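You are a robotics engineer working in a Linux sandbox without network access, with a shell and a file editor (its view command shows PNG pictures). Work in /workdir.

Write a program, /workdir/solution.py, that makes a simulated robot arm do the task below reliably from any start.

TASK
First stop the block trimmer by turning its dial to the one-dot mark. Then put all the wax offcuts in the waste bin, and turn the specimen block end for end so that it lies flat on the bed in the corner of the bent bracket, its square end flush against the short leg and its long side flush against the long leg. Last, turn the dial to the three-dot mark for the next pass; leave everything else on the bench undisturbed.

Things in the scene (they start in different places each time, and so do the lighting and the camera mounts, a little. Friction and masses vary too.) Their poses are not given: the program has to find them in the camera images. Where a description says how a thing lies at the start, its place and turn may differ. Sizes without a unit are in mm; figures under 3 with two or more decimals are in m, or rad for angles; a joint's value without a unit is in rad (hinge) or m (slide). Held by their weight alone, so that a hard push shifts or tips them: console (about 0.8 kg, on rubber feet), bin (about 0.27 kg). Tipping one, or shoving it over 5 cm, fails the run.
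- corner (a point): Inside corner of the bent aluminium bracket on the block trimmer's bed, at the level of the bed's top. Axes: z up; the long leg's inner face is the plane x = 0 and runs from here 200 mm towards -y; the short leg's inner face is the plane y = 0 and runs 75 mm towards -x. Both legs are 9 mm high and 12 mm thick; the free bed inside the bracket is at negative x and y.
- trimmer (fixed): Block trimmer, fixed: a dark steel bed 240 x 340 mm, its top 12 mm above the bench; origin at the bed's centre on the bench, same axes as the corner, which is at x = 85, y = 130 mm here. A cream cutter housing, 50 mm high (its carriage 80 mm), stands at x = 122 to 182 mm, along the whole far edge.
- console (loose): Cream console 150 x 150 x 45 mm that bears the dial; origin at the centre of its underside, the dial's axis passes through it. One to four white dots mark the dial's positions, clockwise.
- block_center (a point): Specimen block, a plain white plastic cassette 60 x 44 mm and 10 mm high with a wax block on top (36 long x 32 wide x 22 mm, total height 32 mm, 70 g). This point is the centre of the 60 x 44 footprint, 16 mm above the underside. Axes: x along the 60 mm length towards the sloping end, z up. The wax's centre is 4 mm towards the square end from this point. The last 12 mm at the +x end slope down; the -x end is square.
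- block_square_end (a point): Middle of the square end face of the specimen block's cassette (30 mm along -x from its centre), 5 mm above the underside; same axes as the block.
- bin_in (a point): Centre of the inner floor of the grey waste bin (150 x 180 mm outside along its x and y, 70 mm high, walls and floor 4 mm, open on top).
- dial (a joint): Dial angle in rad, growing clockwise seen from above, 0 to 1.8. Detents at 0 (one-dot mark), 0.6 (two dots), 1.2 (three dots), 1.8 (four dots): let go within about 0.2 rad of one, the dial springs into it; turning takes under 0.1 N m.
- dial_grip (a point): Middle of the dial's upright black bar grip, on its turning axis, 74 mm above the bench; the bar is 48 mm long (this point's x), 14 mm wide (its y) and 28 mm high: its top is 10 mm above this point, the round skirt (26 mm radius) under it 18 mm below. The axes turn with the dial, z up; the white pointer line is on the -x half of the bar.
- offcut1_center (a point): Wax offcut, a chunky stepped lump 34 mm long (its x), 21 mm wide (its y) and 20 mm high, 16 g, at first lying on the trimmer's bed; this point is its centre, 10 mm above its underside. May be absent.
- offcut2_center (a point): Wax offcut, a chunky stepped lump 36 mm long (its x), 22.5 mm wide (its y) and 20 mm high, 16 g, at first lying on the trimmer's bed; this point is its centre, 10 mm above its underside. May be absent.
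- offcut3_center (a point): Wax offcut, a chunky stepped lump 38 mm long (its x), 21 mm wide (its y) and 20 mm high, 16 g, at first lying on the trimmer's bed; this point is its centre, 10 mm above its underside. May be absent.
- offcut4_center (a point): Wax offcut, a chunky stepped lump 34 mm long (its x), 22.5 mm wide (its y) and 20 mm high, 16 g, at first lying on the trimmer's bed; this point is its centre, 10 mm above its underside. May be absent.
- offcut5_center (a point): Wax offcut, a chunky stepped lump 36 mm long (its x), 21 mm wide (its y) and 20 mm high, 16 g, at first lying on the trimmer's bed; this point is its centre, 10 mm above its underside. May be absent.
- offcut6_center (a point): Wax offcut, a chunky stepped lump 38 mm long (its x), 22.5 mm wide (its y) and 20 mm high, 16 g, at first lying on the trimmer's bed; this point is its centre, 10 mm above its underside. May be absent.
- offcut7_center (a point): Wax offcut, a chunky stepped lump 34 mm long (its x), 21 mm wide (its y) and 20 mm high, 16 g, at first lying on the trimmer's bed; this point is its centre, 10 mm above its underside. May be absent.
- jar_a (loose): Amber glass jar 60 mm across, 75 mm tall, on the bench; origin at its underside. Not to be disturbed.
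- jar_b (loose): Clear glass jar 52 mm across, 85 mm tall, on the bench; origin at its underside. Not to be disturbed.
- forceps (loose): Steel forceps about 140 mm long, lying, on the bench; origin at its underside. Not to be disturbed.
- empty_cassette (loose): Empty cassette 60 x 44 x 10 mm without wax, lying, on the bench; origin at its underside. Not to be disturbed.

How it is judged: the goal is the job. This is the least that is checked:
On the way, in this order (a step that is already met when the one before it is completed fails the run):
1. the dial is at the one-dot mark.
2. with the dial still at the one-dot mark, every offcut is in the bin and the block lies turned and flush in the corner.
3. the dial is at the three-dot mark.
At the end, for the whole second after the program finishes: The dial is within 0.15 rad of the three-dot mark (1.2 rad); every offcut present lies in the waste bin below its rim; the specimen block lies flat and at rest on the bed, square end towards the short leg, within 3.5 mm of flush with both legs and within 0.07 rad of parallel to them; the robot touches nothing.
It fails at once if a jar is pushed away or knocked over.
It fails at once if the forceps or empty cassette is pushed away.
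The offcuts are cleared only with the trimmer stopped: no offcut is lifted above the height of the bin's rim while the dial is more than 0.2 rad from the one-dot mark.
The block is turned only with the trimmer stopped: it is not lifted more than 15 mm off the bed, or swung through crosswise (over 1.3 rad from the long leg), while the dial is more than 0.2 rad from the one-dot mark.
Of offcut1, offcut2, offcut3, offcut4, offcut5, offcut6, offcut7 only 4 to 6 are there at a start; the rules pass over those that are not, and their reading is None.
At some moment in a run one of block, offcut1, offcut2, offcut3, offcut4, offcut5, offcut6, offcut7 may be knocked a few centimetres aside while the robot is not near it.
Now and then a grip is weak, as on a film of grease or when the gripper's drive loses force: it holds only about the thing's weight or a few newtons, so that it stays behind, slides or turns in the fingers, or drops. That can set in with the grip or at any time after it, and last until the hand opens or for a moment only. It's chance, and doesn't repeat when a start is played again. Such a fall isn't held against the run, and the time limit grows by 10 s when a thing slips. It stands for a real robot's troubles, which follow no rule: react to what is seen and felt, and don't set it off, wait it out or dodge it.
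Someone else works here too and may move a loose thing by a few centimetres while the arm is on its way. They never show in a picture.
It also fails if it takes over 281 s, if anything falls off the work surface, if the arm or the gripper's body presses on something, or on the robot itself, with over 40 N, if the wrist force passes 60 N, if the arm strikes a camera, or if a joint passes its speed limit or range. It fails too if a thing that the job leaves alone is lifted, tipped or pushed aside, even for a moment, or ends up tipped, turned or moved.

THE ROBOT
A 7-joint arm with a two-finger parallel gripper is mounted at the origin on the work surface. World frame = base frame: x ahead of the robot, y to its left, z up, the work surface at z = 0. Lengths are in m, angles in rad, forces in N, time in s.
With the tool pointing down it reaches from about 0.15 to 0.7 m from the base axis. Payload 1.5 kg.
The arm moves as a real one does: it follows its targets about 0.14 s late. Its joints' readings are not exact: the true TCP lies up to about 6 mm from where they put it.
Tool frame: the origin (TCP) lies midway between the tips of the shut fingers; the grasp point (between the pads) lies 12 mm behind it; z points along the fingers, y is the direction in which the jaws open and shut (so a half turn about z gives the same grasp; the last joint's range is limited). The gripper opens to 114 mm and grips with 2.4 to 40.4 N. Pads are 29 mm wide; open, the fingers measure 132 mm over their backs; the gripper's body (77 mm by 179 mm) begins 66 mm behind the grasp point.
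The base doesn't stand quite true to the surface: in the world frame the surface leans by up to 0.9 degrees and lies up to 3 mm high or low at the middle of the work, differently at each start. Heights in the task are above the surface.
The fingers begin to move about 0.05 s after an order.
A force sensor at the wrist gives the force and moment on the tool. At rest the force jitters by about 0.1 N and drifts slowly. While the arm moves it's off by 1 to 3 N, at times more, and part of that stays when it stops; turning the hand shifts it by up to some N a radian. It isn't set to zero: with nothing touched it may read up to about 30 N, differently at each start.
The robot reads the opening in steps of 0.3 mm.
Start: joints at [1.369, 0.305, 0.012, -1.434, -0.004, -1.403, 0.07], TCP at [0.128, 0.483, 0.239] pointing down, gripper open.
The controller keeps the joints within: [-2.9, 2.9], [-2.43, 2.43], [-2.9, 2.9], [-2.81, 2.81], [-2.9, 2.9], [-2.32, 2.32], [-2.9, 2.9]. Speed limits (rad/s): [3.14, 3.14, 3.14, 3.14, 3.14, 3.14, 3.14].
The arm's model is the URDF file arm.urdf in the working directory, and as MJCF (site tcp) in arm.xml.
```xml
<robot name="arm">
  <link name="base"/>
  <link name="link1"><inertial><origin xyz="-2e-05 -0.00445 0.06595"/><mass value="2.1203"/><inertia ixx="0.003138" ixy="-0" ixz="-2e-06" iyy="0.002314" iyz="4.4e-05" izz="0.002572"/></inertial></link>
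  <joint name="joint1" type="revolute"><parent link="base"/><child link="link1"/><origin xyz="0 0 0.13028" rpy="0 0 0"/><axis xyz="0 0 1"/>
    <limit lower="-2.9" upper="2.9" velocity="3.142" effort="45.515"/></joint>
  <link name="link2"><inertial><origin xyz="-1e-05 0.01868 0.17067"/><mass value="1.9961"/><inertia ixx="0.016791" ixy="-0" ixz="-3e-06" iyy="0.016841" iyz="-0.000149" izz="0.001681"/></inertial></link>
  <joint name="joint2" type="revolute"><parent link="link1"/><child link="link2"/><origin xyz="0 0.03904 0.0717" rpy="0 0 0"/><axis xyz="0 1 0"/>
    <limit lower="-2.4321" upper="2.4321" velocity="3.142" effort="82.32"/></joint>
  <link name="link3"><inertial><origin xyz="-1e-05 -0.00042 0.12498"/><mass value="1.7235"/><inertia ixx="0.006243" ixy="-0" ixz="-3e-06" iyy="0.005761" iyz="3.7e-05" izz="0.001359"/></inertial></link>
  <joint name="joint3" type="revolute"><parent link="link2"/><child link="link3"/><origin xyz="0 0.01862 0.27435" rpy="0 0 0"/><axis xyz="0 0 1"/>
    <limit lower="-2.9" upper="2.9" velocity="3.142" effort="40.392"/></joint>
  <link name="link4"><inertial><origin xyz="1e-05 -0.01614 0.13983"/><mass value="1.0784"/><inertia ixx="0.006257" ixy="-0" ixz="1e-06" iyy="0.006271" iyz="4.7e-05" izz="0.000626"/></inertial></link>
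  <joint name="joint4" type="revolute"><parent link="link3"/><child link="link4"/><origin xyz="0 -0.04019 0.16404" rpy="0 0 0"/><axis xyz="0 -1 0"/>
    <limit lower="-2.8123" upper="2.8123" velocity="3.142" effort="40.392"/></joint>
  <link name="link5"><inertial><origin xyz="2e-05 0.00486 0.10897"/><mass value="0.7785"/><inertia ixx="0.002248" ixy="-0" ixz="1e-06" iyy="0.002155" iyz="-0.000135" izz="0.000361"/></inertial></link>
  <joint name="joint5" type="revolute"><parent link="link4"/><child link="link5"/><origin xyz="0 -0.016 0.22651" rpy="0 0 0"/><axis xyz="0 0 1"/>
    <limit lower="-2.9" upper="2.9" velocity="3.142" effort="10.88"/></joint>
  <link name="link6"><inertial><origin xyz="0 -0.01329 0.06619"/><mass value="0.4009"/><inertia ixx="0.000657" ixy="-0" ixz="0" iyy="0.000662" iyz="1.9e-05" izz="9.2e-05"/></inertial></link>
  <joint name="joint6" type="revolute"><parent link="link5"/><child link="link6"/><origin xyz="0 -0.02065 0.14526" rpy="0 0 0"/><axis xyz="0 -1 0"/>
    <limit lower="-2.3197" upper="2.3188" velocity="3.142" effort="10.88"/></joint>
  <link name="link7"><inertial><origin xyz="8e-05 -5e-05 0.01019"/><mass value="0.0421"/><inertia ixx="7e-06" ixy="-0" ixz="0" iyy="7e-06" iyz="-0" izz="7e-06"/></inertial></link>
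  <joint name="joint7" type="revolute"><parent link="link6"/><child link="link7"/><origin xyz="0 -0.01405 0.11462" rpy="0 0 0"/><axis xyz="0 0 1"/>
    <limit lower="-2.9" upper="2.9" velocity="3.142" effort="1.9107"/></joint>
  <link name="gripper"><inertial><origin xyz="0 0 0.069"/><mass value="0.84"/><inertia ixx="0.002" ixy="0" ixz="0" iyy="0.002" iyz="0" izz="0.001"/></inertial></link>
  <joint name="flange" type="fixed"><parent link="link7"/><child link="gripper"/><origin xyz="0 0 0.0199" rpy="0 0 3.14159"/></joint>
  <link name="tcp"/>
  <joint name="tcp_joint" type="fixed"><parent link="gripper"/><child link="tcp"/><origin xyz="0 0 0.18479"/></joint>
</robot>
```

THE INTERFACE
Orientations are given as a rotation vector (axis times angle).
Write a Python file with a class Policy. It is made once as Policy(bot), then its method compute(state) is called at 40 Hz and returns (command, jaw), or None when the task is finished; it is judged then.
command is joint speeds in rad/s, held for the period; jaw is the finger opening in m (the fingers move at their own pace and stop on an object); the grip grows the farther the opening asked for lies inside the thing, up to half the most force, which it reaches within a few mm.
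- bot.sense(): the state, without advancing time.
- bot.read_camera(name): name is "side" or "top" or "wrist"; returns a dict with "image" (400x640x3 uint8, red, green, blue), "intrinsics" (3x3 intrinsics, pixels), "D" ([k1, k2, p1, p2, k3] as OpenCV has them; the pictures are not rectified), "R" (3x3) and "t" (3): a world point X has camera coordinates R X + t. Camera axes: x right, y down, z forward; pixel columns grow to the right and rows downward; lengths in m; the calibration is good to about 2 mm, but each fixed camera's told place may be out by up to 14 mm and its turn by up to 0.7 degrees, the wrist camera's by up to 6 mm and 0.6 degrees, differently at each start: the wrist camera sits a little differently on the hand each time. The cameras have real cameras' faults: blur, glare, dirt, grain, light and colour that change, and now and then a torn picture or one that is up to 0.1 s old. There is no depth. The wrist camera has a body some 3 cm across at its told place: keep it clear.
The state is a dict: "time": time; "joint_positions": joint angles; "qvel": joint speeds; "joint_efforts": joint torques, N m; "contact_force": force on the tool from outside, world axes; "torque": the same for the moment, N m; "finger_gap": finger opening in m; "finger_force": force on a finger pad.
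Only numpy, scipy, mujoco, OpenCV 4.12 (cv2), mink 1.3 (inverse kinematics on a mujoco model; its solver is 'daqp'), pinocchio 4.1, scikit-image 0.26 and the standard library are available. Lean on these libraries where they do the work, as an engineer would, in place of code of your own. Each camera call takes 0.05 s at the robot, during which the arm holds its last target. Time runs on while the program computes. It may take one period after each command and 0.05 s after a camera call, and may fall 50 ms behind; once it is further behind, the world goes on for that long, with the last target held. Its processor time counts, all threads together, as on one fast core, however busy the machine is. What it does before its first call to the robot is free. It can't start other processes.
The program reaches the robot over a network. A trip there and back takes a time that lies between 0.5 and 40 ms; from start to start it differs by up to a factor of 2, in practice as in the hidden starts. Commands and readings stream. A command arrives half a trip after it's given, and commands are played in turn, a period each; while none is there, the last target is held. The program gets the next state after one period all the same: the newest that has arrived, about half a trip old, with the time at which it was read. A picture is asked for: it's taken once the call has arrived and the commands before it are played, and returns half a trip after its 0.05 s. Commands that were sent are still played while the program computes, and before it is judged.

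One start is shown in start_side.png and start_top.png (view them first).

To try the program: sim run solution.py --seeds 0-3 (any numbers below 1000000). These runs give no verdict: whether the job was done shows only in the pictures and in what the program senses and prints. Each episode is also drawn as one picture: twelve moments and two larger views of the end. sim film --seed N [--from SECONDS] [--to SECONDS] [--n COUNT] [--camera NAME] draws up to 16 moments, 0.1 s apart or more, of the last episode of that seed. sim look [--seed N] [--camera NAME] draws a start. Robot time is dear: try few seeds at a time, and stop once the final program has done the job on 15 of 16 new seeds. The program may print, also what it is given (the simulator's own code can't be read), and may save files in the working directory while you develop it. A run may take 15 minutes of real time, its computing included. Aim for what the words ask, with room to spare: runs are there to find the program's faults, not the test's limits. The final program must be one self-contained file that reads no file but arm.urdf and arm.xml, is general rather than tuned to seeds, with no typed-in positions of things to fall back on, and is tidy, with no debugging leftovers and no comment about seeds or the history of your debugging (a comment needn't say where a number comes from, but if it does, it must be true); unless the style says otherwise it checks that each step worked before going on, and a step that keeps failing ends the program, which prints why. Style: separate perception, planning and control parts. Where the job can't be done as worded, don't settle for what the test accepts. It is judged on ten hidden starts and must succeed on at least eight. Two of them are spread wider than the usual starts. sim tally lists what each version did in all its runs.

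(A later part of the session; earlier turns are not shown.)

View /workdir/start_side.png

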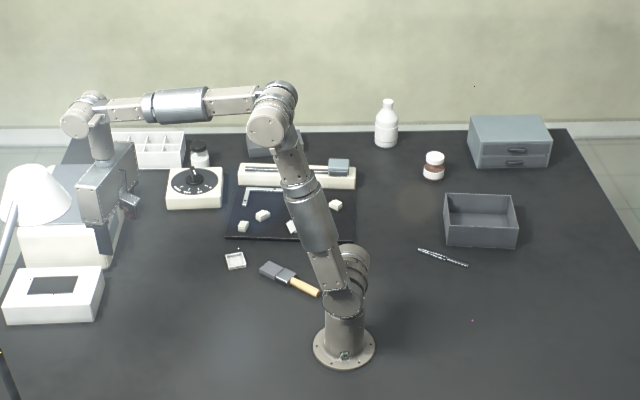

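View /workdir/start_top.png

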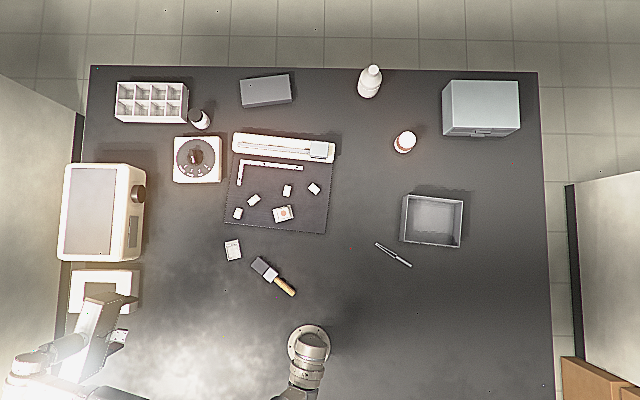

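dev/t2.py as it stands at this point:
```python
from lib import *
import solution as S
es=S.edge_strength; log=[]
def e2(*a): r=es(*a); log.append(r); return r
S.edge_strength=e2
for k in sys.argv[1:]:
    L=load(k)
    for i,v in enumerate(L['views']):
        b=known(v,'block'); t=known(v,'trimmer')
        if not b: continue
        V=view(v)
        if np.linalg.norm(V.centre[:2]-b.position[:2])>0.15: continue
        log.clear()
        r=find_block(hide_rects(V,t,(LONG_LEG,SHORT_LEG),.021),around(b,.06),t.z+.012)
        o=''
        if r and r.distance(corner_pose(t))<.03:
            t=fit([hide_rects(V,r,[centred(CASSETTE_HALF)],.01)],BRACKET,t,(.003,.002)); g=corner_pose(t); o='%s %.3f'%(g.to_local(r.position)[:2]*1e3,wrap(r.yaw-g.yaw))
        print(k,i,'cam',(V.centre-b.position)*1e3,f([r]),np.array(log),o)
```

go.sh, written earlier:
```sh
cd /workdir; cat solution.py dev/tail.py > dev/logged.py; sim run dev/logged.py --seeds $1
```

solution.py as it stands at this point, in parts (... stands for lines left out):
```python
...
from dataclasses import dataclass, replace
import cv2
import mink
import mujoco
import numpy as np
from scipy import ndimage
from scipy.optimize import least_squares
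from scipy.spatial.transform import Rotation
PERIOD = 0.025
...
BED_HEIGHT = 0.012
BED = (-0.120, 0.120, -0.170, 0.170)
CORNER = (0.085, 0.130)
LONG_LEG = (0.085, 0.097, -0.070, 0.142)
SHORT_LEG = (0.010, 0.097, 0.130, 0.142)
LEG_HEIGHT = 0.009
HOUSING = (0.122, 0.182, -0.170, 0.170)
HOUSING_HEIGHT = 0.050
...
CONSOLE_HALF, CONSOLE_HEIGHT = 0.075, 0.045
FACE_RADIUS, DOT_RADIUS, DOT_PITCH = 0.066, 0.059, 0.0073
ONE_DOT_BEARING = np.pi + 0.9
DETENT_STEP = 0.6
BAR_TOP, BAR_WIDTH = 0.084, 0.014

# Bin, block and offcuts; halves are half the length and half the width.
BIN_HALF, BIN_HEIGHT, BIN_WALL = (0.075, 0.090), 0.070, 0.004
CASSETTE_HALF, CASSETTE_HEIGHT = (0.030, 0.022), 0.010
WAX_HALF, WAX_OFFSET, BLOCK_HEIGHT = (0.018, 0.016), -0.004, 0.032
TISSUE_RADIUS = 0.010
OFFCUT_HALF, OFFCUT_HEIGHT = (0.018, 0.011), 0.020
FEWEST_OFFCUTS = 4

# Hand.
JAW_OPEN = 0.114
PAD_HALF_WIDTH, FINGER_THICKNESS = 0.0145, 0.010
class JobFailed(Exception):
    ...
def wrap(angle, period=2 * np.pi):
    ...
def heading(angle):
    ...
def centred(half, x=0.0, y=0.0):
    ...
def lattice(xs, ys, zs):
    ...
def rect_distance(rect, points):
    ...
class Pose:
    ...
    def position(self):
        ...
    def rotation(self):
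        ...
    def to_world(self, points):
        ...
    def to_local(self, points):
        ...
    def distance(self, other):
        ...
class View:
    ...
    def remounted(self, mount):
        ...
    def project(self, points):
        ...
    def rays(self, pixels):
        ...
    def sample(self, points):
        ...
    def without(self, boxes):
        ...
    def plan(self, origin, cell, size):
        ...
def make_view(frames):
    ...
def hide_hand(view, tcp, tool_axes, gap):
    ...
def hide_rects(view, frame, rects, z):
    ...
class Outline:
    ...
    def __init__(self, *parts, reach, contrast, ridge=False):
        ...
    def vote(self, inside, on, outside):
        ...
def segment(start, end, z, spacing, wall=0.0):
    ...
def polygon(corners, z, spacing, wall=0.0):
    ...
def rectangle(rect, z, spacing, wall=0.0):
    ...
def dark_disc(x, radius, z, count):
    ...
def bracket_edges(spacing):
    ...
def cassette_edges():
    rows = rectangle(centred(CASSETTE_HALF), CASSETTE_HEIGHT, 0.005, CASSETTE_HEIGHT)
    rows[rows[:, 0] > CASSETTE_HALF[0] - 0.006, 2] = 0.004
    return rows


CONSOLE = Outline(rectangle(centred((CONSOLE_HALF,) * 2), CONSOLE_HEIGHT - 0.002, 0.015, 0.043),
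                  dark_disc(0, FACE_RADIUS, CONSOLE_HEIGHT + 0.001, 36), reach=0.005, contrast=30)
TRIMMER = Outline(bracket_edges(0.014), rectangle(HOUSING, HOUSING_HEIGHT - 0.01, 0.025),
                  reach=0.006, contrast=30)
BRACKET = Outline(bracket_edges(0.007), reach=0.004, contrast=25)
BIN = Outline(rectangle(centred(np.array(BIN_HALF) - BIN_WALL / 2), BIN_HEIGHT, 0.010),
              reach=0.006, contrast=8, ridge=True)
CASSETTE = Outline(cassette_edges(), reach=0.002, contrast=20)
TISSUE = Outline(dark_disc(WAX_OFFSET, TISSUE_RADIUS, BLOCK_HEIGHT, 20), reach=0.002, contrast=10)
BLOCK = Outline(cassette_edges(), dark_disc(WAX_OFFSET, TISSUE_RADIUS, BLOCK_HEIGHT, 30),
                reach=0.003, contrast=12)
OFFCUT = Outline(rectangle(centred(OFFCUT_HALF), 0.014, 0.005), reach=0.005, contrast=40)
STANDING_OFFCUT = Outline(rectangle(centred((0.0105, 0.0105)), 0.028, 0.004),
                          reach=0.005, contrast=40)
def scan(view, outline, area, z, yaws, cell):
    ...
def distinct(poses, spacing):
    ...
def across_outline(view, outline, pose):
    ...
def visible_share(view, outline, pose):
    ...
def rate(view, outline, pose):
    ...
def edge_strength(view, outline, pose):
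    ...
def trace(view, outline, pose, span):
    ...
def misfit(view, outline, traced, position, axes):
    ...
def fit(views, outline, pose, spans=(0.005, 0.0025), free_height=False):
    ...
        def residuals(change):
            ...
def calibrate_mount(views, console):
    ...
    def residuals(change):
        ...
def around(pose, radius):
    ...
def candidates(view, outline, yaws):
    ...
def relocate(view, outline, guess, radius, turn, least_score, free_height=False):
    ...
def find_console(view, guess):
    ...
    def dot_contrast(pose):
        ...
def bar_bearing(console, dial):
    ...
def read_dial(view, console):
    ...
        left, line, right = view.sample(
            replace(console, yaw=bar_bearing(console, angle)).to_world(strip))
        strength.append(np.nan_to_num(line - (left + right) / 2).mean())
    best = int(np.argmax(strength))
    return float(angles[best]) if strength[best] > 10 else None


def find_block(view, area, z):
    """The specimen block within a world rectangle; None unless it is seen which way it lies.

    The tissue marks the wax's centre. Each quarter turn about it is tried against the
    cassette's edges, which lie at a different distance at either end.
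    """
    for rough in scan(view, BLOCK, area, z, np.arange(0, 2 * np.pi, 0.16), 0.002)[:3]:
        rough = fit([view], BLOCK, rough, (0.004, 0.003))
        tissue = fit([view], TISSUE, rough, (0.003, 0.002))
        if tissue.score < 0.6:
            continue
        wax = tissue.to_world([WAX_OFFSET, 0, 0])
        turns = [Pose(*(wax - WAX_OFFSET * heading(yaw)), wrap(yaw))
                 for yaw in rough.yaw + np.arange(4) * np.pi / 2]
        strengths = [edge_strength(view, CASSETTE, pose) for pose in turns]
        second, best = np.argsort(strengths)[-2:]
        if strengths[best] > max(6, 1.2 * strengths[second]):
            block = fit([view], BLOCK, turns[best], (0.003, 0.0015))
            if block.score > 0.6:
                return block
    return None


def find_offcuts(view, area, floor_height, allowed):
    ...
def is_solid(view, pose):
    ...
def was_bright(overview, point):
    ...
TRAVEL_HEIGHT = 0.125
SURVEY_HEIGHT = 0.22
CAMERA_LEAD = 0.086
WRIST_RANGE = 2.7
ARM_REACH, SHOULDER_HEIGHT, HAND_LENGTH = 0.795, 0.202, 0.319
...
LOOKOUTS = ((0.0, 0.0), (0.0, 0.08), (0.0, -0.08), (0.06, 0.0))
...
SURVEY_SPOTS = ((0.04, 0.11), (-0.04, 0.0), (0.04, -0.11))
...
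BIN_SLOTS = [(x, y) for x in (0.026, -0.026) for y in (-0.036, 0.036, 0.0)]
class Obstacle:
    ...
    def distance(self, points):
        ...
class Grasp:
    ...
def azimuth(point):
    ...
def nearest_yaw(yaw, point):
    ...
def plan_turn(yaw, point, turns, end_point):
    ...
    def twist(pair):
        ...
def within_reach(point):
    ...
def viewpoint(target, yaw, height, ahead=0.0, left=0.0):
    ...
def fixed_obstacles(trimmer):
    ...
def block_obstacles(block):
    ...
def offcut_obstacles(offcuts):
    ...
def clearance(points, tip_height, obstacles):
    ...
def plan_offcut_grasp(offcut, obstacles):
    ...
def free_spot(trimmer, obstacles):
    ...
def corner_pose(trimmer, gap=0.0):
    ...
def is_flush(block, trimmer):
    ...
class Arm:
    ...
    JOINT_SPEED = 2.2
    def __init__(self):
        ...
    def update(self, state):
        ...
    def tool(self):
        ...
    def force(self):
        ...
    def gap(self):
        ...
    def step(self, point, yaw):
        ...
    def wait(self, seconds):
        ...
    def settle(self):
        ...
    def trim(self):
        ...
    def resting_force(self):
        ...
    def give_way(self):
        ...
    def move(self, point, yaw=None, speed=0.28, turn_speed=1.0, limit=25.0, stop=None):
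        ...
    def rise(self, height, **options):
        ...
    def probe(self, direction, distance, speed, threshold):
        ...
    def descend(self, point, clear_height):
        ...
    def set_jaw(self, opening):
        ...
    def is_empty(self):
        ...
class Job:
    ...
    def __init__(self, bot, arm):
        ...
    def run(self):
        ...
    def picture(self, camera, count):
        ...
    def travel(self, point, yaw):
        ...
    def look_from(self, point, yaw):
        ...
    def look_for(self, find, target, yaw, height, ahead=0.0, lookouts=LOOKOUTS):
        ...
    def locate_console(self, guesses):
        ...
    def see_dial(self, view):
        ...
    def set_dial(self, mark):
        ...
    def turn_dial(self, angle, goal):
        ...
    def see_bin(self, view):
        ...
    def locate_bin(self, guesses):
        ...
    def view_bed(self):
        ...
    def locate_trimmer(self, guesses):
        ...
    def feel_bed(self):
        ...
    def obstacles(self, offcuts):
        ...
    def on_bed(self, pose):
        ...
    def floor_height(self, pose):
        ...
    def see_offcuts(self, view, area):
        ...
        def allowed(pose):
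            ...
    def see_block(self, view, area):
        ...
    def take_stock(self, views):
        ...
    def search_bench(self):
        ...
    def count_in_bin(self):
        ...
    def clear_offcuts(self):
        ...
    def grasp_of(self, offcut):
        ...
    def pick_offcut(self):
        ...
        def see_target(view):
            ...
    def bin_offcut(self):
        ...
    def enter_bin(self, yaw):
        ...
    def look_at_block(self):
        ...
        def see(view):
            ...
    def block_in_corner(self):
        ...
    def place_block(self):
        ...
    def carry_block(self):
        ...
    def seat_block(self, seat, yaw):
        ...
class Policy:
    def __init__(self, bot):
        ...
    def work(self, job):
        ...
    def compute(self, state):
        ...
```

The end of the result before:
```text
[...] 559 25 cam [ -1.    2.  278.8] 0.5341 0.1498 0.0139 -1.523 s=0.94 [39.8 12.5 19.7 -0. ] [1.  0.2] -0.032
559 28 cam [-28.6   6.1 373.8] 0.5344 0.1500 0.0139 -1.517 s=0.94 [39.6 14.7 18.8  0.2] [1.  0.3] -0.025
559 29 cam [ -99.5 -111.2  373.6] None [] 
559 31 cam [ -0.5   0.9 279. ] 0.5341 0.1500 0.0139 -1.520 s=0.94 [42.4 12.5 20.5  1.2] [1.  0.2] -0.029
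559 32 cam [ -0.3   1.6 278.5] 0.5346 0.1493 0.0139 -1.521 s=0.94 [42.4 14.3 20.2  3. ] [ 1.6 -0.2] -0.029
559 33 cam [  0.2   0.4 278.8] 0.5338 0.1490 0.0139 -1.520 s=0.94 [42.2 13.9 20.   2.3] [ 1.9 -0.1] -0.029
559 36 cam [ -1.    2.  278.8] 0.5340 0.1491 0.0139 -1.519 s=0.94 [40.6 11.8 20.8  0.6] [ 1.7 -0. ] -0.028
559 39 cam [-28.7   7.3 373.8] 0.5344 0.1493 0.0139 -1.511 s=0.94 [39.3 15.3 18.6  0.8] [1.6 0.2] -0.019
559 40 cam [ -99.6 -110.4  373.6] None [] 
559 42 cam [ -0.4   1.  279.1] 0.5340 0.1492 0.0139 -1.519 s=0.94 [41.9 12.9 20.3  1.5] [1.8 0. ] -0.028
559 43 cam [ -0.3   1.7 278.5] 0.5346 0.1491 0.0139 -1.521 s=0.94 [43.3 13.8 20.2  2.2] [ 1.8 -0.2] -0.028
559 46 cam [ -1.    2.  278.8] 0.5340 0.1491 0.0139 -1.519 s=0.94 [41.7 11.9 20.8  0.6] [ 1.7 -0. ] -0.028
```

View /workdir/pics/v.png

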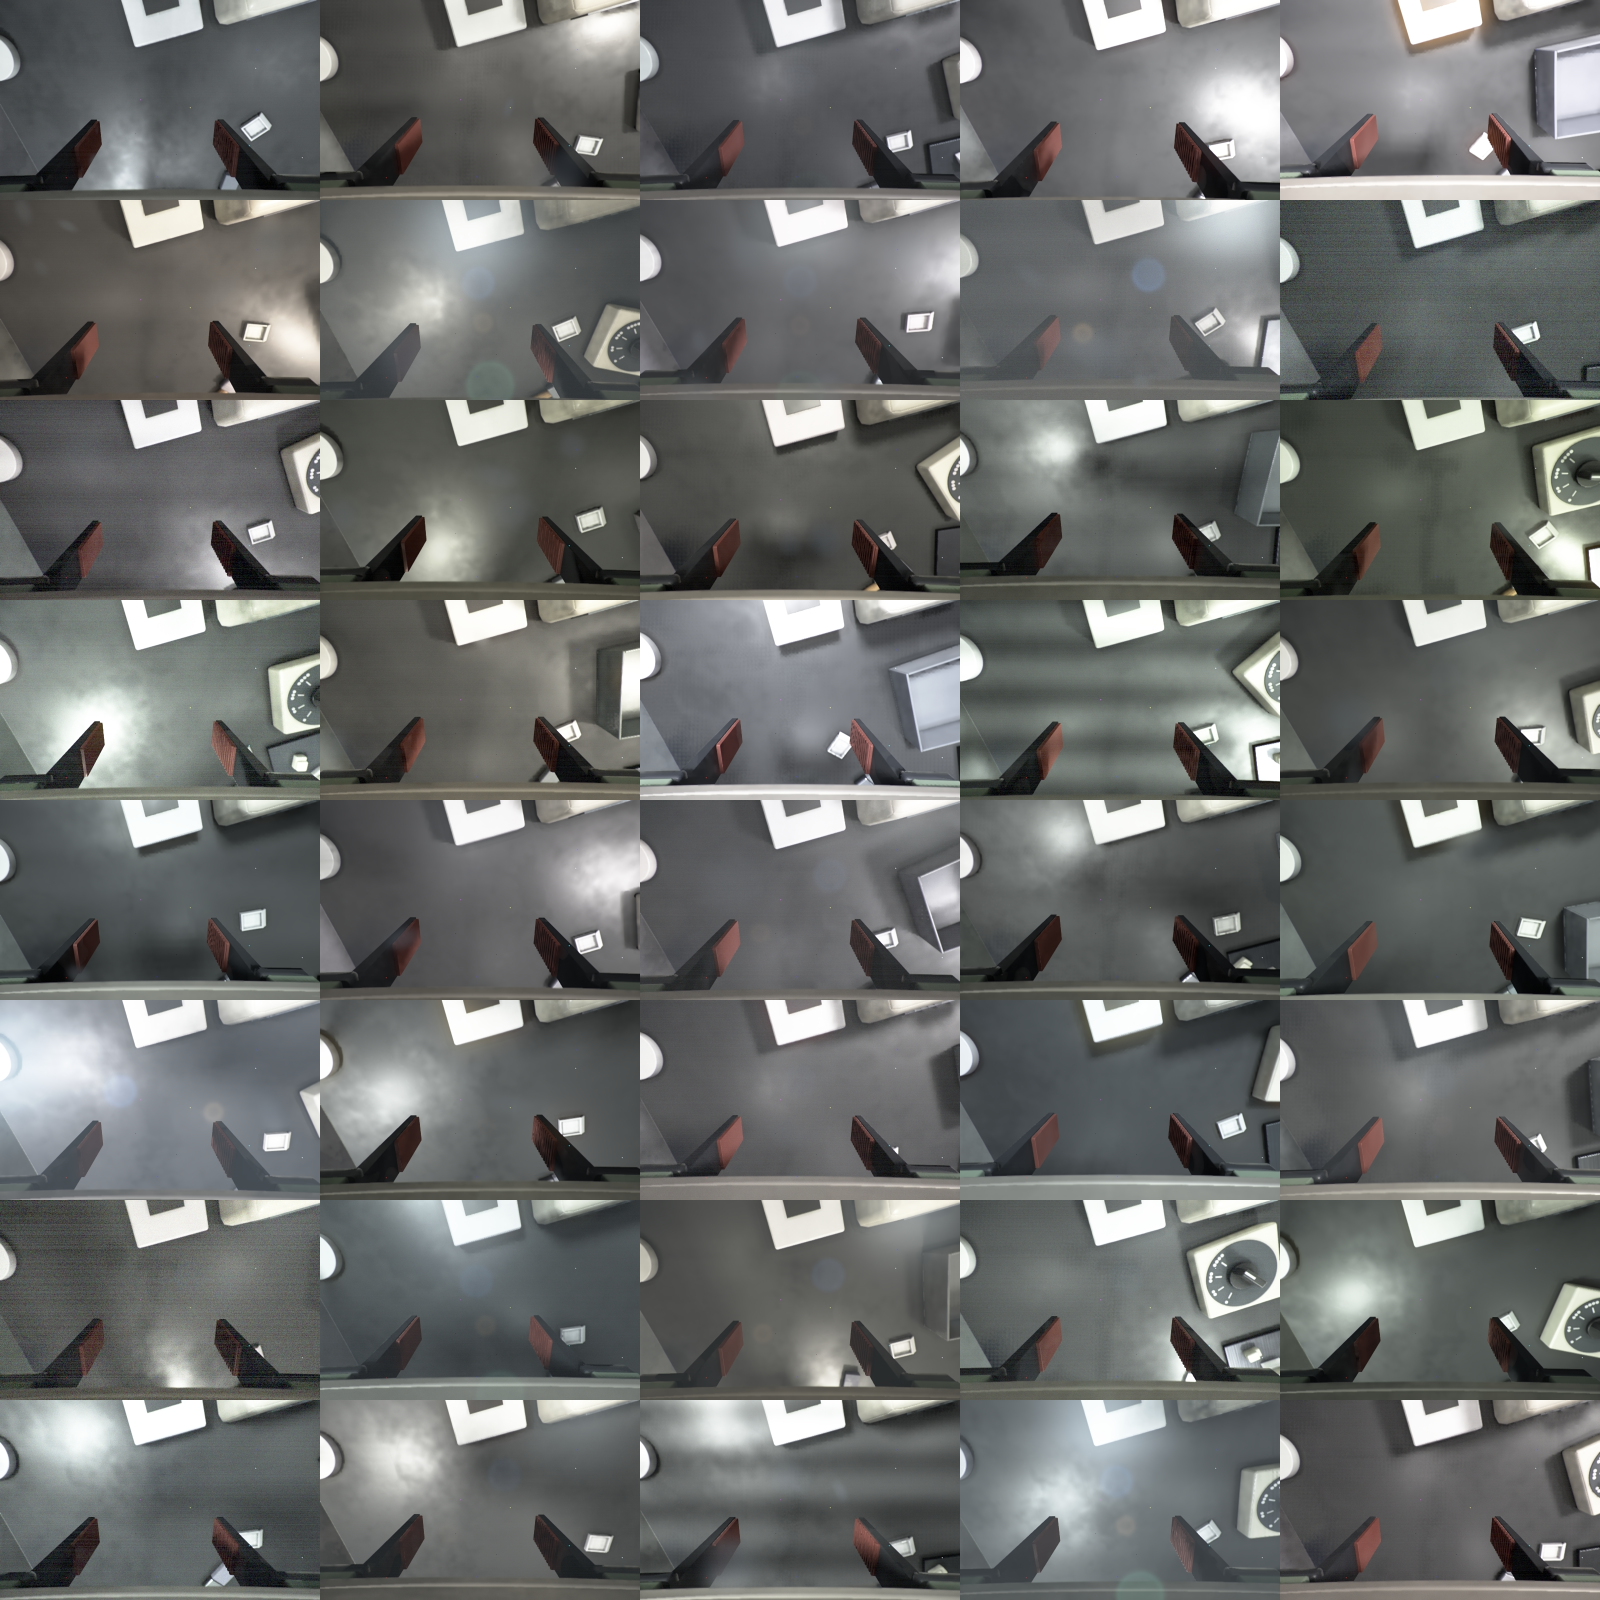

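```bash
cd /workdir; python - <<'E'
s=open('solution.py').read()
def rep(a,b):
    global s
    assert s.count(a)==1,a
    s=s.replace(a,b)
rep('''    rows = rectangle(centred(CASSETTE_HALF), CASSETTE_HEIGHT, 0.005, CASSETTE_HEIGHT)
    rows[rows[:, 0] > CASSETTE_HALF[0] - 0.006, 2] = 0.004
    return rows''','''    rows = rectangle(centred(CASSETTE_HALF), CASSETTE_HEIGHT, 0.005, CASSETTE_HEIGHT)
    rows[rows[:, 0] > CASSETTE_HALF[0] - SLOPE_LENGTH / 2, 2] = 0.004
    rows[rows[:, 0] > CASSETTE_HALF[0] - 1e-6, 2] = 0.002
    return rows''')
rep("CASSETTE_HALF, CASSETTE_HEIGHT = (0.030, 0.022), 0.010","CASSETTE_HALF, CASSETTE_HEIGHT, SLOPE_LENGTH = (0.030, 0.022), 0.010, 0.012")
rep('''        turns = [Pose(*(wax - WAX_OFFSET * heading(yaw)), wrap(yaw))
                 for yaw in rough.yaw + np.arange(4) * np.pi / 2]
''','''        turns = [block_about(wax, rough.yaw + k * np.pi / 2) for k in range(4)]
''')
rep('''            block = fit([view], BLOCK, turns[best], (0.003, 0.0015))
            if block.score > 0.6:
                return block
''','''            cassette = fit([view], CASSETTE, turns[best], (0.003, 0.002))
            if cassette.score > 0.4 and cassette.distance(turns[best]) < 0.004:
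                return block_about(wax, cassette.yaw)
''')
rep('''def find_block''','''def block_about(wax_centre, yaw):
    return Pose(*(wax_centre - WAX_OFFSET * heading(yaw)), wrap(yaw))


def find_block''')
open('solution.py','w').write(s)
E
python dev/t2.py 540 817 559 | grep -v None | cut -c1-130
```

```text
540 10 cam [ -46.3 -138.9  279.7] 0.4810 -0.0536 0.0139 0.132 s=0.00 [ 1.9 -0.1  2.3  1.2  3.2 -1.8 -0.9  9.1] 
540 20 cam [  5.7  74.5 277.7] 0.4797 -0.0542 0.0139 0.153 s=0.00 [114.7  12.3  55.5   7.5] 
540 22 cam [115.1  27.  372.9] 0.4792 -0.0531 0.0139 0.158 s=0.00 [109.    0.8  57.5  -5.4] 
540 23 cam [ 21.8 -72.1 372.3] 0.4807 -0.0549 0.0139 0.156 s=0.00 [107.3   6.6  49.3  -7. ] 
540 25 cam [  3.9  -1.8 277.5] 0.4801 -0.0542 0.0139 0.146 s=0.00 [65.1 -1.1 34.  -2.7] 
540 26 cam [  3.7  -2.1 277.6] 0.6125 -0.0396 0.0139 -1.702 s=0.00 [34.3  1.5 17.7 -1.4] [1.  0.7] -0.000
540 29 cam [  3.5  -1.7 277.5] 0.6127 -0.0398 0.0139 -1.703 s=0.00 [34.8  1.8 18.  -1.2] [1.1 0.6] -0.001
817 10 cam [  20.8 -102.8  282.1] 0.4535 0.1726 0.0146 2.975 s=0.00 [76.3 24.9 17.  16. ] 
817 12 cam [ 81.2 -74.7 278.3] 0.4510 0.1733 0.0146 2.949 s=0.00 [86.1 -9.4 47.9 -6. ] 
817 14 cam [115.8  17.3 278.2] 0.4488 0.1721 0.0146 2.981 s=0.00 [ 95.5   1.3  49.  -15. ] 
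817 21 cam [ 32.7 -50.8 373.4] 0.4524 0.1716 0.0146 2.975 s=0.00 [132.4  -1.8  67.7  -3.4] 
817 22 cam [103.5  65.2 373.5] 0.4497 0.1712 0.0146 2.984 s=0.00 [90.5  7.8 41.9 -9.2] 
817 23 cam [  0.6  -2.3 278.5] 0.4522 0.1716 0.0146 2.980 s=0.00 [127.6   0.7  61.1  -8.9] 
817 24 cam [  1.1  -3.6 278.5] 0.5748 0.2226 0.0146 -1.495 s=0.00 [77.2 13.3 21.5 -2.5] [9.  0.4] -0.002
817 25 cam [  1.   -3.  278.8] 0.5741 0.2312 0.0146 -1.495 s=0.00 [50.5 16.  20.4 -1. ] [0.5 0.5] -0.003
817 26 cam [  1.3  -3.2 278.6] 0.5740 0.2307 0.0146 -1.496 s=0.00 [47.8 16.7 18.9 -1.8] [0.9 0.4] -0.003
817 29 cam [  0.7  -2.2 278.7] 0.5744 0.2305 0.0146 -1.495 s=0.00 [45.8 18.6 17.   0.1] [0.9 0.5] -0.002
817 32 cam [-26.7   3.2 373.6] 0.5745 0.2302 0.0146 -1.495 s=0.00 [44.5 14.3 17.8 -5.4] [0.8 0.6] -0.002
817 35 cam [  0.7  -2.9 278.8] 0.5745 0.2307 0.0146 -1.495 s=0.00 [46.7 17.  17.8 -1.1] [0.8 0.5] -0.002
817 38 cam [  0.7  -2.4 278.7] 0.5744 0.2306 0.0146 -1.497 s=0.00 [47.1 16.1 19.  -0.5] [0.8 0.4] -0.005
817 41 cam [-26.6   2.7 373.6] 0.5745 0.2301 0.0146 -1.496 s=0.00 [45.4 14.6 17.2 -5.5] [0.9 0.6] -0.004
817 44 cam [  0.8  -3.  278.8] 0.5746 0.2304 0.0146 -1.492 s=0.00 [46.4 16.5 18.1 -1.4] [0.8 0.5] 0.001
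817 47 cam [  0.6  -2.3 278.6] 0.5742 0.2305 0.0146 -1.496 s=0.00 [47.5 16.5 19.1 -0.3] [0.8 0.4] -0.003
559 19 cam [ 18.4 -88.1 376.1] 0.4220 0.1305 0.0139 -0.813 s=0.00 [71.7  2.5 32.7 -6.6] 
559 20 cam [ 88.9  29.6 376.1] 0.4198 0.1296 0.0139 -0.825 s=0.00 [103.7   7.   56.1   1.3] 
559 21 cam [ -0.3   0.7 278.6] 0.4210 0.1296 0.0139 -0.820 s=0.00 [98.8  6.  49.5 -2.4] 
559 22 cam [ -0.3   1.2 278.5] 0.5350 0.1504 0.0139 -1.492 s=0.00 [40.4 12.1 19.1  0.6] [0.8 0.7] -0.001
559 25 cam [ -1.    2.  278.8] 0.5347 0.1501 0.0139 -1.494 s=0.00 [38.5 12.5 19.4 -0.2] [0.8 0.8] -0.003
559 28 cam [-28.6   6.1 373.8] 0.5351 0.1504 0.0139 -1.492 s=0.00 [38.4 15.  18.3  0.1] [0.7 1. ] -0.000
559 31 cam [ -0.5   0.9 279. ] 0.5347 0.1503 0.0139 -1.493 s=0.00 [40.7 12.9 20.1  1.2] [0.8 0.8] -0.002
559 32 cam [ -0.3   1.6 278.5] 0.5353 0.1496 0.0139 -1.492 s=0.00 [40.6 14.6 19.6  2.7] [1.3 0.5] -0.000
559 33 cam [  0.2   0.4 278.8] 0.5345 0.1494 0.0139 -1.491 s=0.00 [40.5 14.3 19.3  2. ] [1.6 0.6] -0.001
559 36 cam [ -1.    2.  278.8] 0.5347 0.1495 0.0139 -1.490 s=0.00 [39.5 11.9 20.5  0.3] [1.5 0.7] 0.001
559 39 cam [-28.7   7.3 373.8] 0.5350 0.1496 0.0139 -1.489 s=0.00 [38.5 15.5 18.3  0.7] [1.4 0.8] 0.002
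559 42 cam [ -0.4   1.  279.1] 0.5347 0.1495 0.0139 -1.490 s=0.00 [41.  12.9 20.1  1.3] [1.5 0.7] 0.001
559 43 cam [ -0.3   1.7 278.5] 0.5353 0.1495 0.0139 -1.490 s=0.00 [40.4 14.8 18.9  2.1] [1.5 0.5] 0.002
559 46 cam [ -1.    2.  278.8] 0.5346 0.1495 0.0139 -1.491 s=0.00 [40.3 12.1 20.4  0.5] [1.4 0.7] -0.000
```

```bash
cd /workdir; sed -i 's/max(6, 1.2 \* strengths/max(10, 1.3 * strengths/' solution.py; bash dev/go.sh 24,34,37,38
```

```text
seed 24: ran (183.39 s, 6.78 s of it while the program computed)
  peaks (forces smoothed over 0.04 s; joint_speed as a share of its limit): {'wrist_N': 6.61, 'joint_speed': 0.73}; upsets: ['bin was moved 35 mm at 24.8 s', 'offcut3 knocked at 30.7 s']
  printed:
    Stopped: the specimen block was not found.
    log 104 released 6 []
seed 34: ran (137.9 s, 3.5 s of it while the program computed)
  peaks (forces smoothed over 0.04 s; joint_speed as a share of its limit): {'wrist_N': 6.85, 'joint_speed': 0.62}
  printed:
    Done: offcuts in the bin, block in the corner, dial at three dots.
    log 775 released 5 [' 136.1    FLUSH True off [0.7222 0.3643] yaw -0.010 trimmer (0.5722 0.0713 0.0007 0.049 s1.00)']
seed 37: ran (147.96 s, 2.95 s of it while the program computed)
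  peaks (forces smoothed over 0.04 s; joint_speed as a share of its limit): {'wrist_N': 6.84, 'joint_speed': 0.63}
  printed:
    An offcut slipped from the fingers.
    Done: offcuts in the bin, block in the corner, dial at three dots.
    log 879 released 4 [' 146.2    FLUSH True off [0.6412 0.3344] yaw -0.003 trimmer (0.6067 0.0576 0.0006 0.057 s1.00)']
seed 38: ran (133.9 s, 3.52 s of it while the program computed)
  peaks (forces smoothed over 0.04 s; joint_speed as a share of its limit): {'wrist_N': 12.11, 'joint_speed': 0.7}; upsets: ['bin was moved 34 mm at 20.9 s']
  printed:
    Done: offcuts in the bin, block in the corner, dial at three dots.
    log 941 released 4 [' 132.1    FLUSH True off [ 0.2215 -0.0747] yaw -0.009 trimmer (0.5419 0.0813 0.0030 0.035 s1.00)']
seed 24 drawn, picture: /workdir/pics/film_13_24.png
seed 34 drawn, picture: /workdir/pics/film_13_34.png
seed 37 drawn, picture: /workdir/pics/film_13_37.png
seed 38 drawn, picture: /workdir/pics/film_13_38.png
4 run
```

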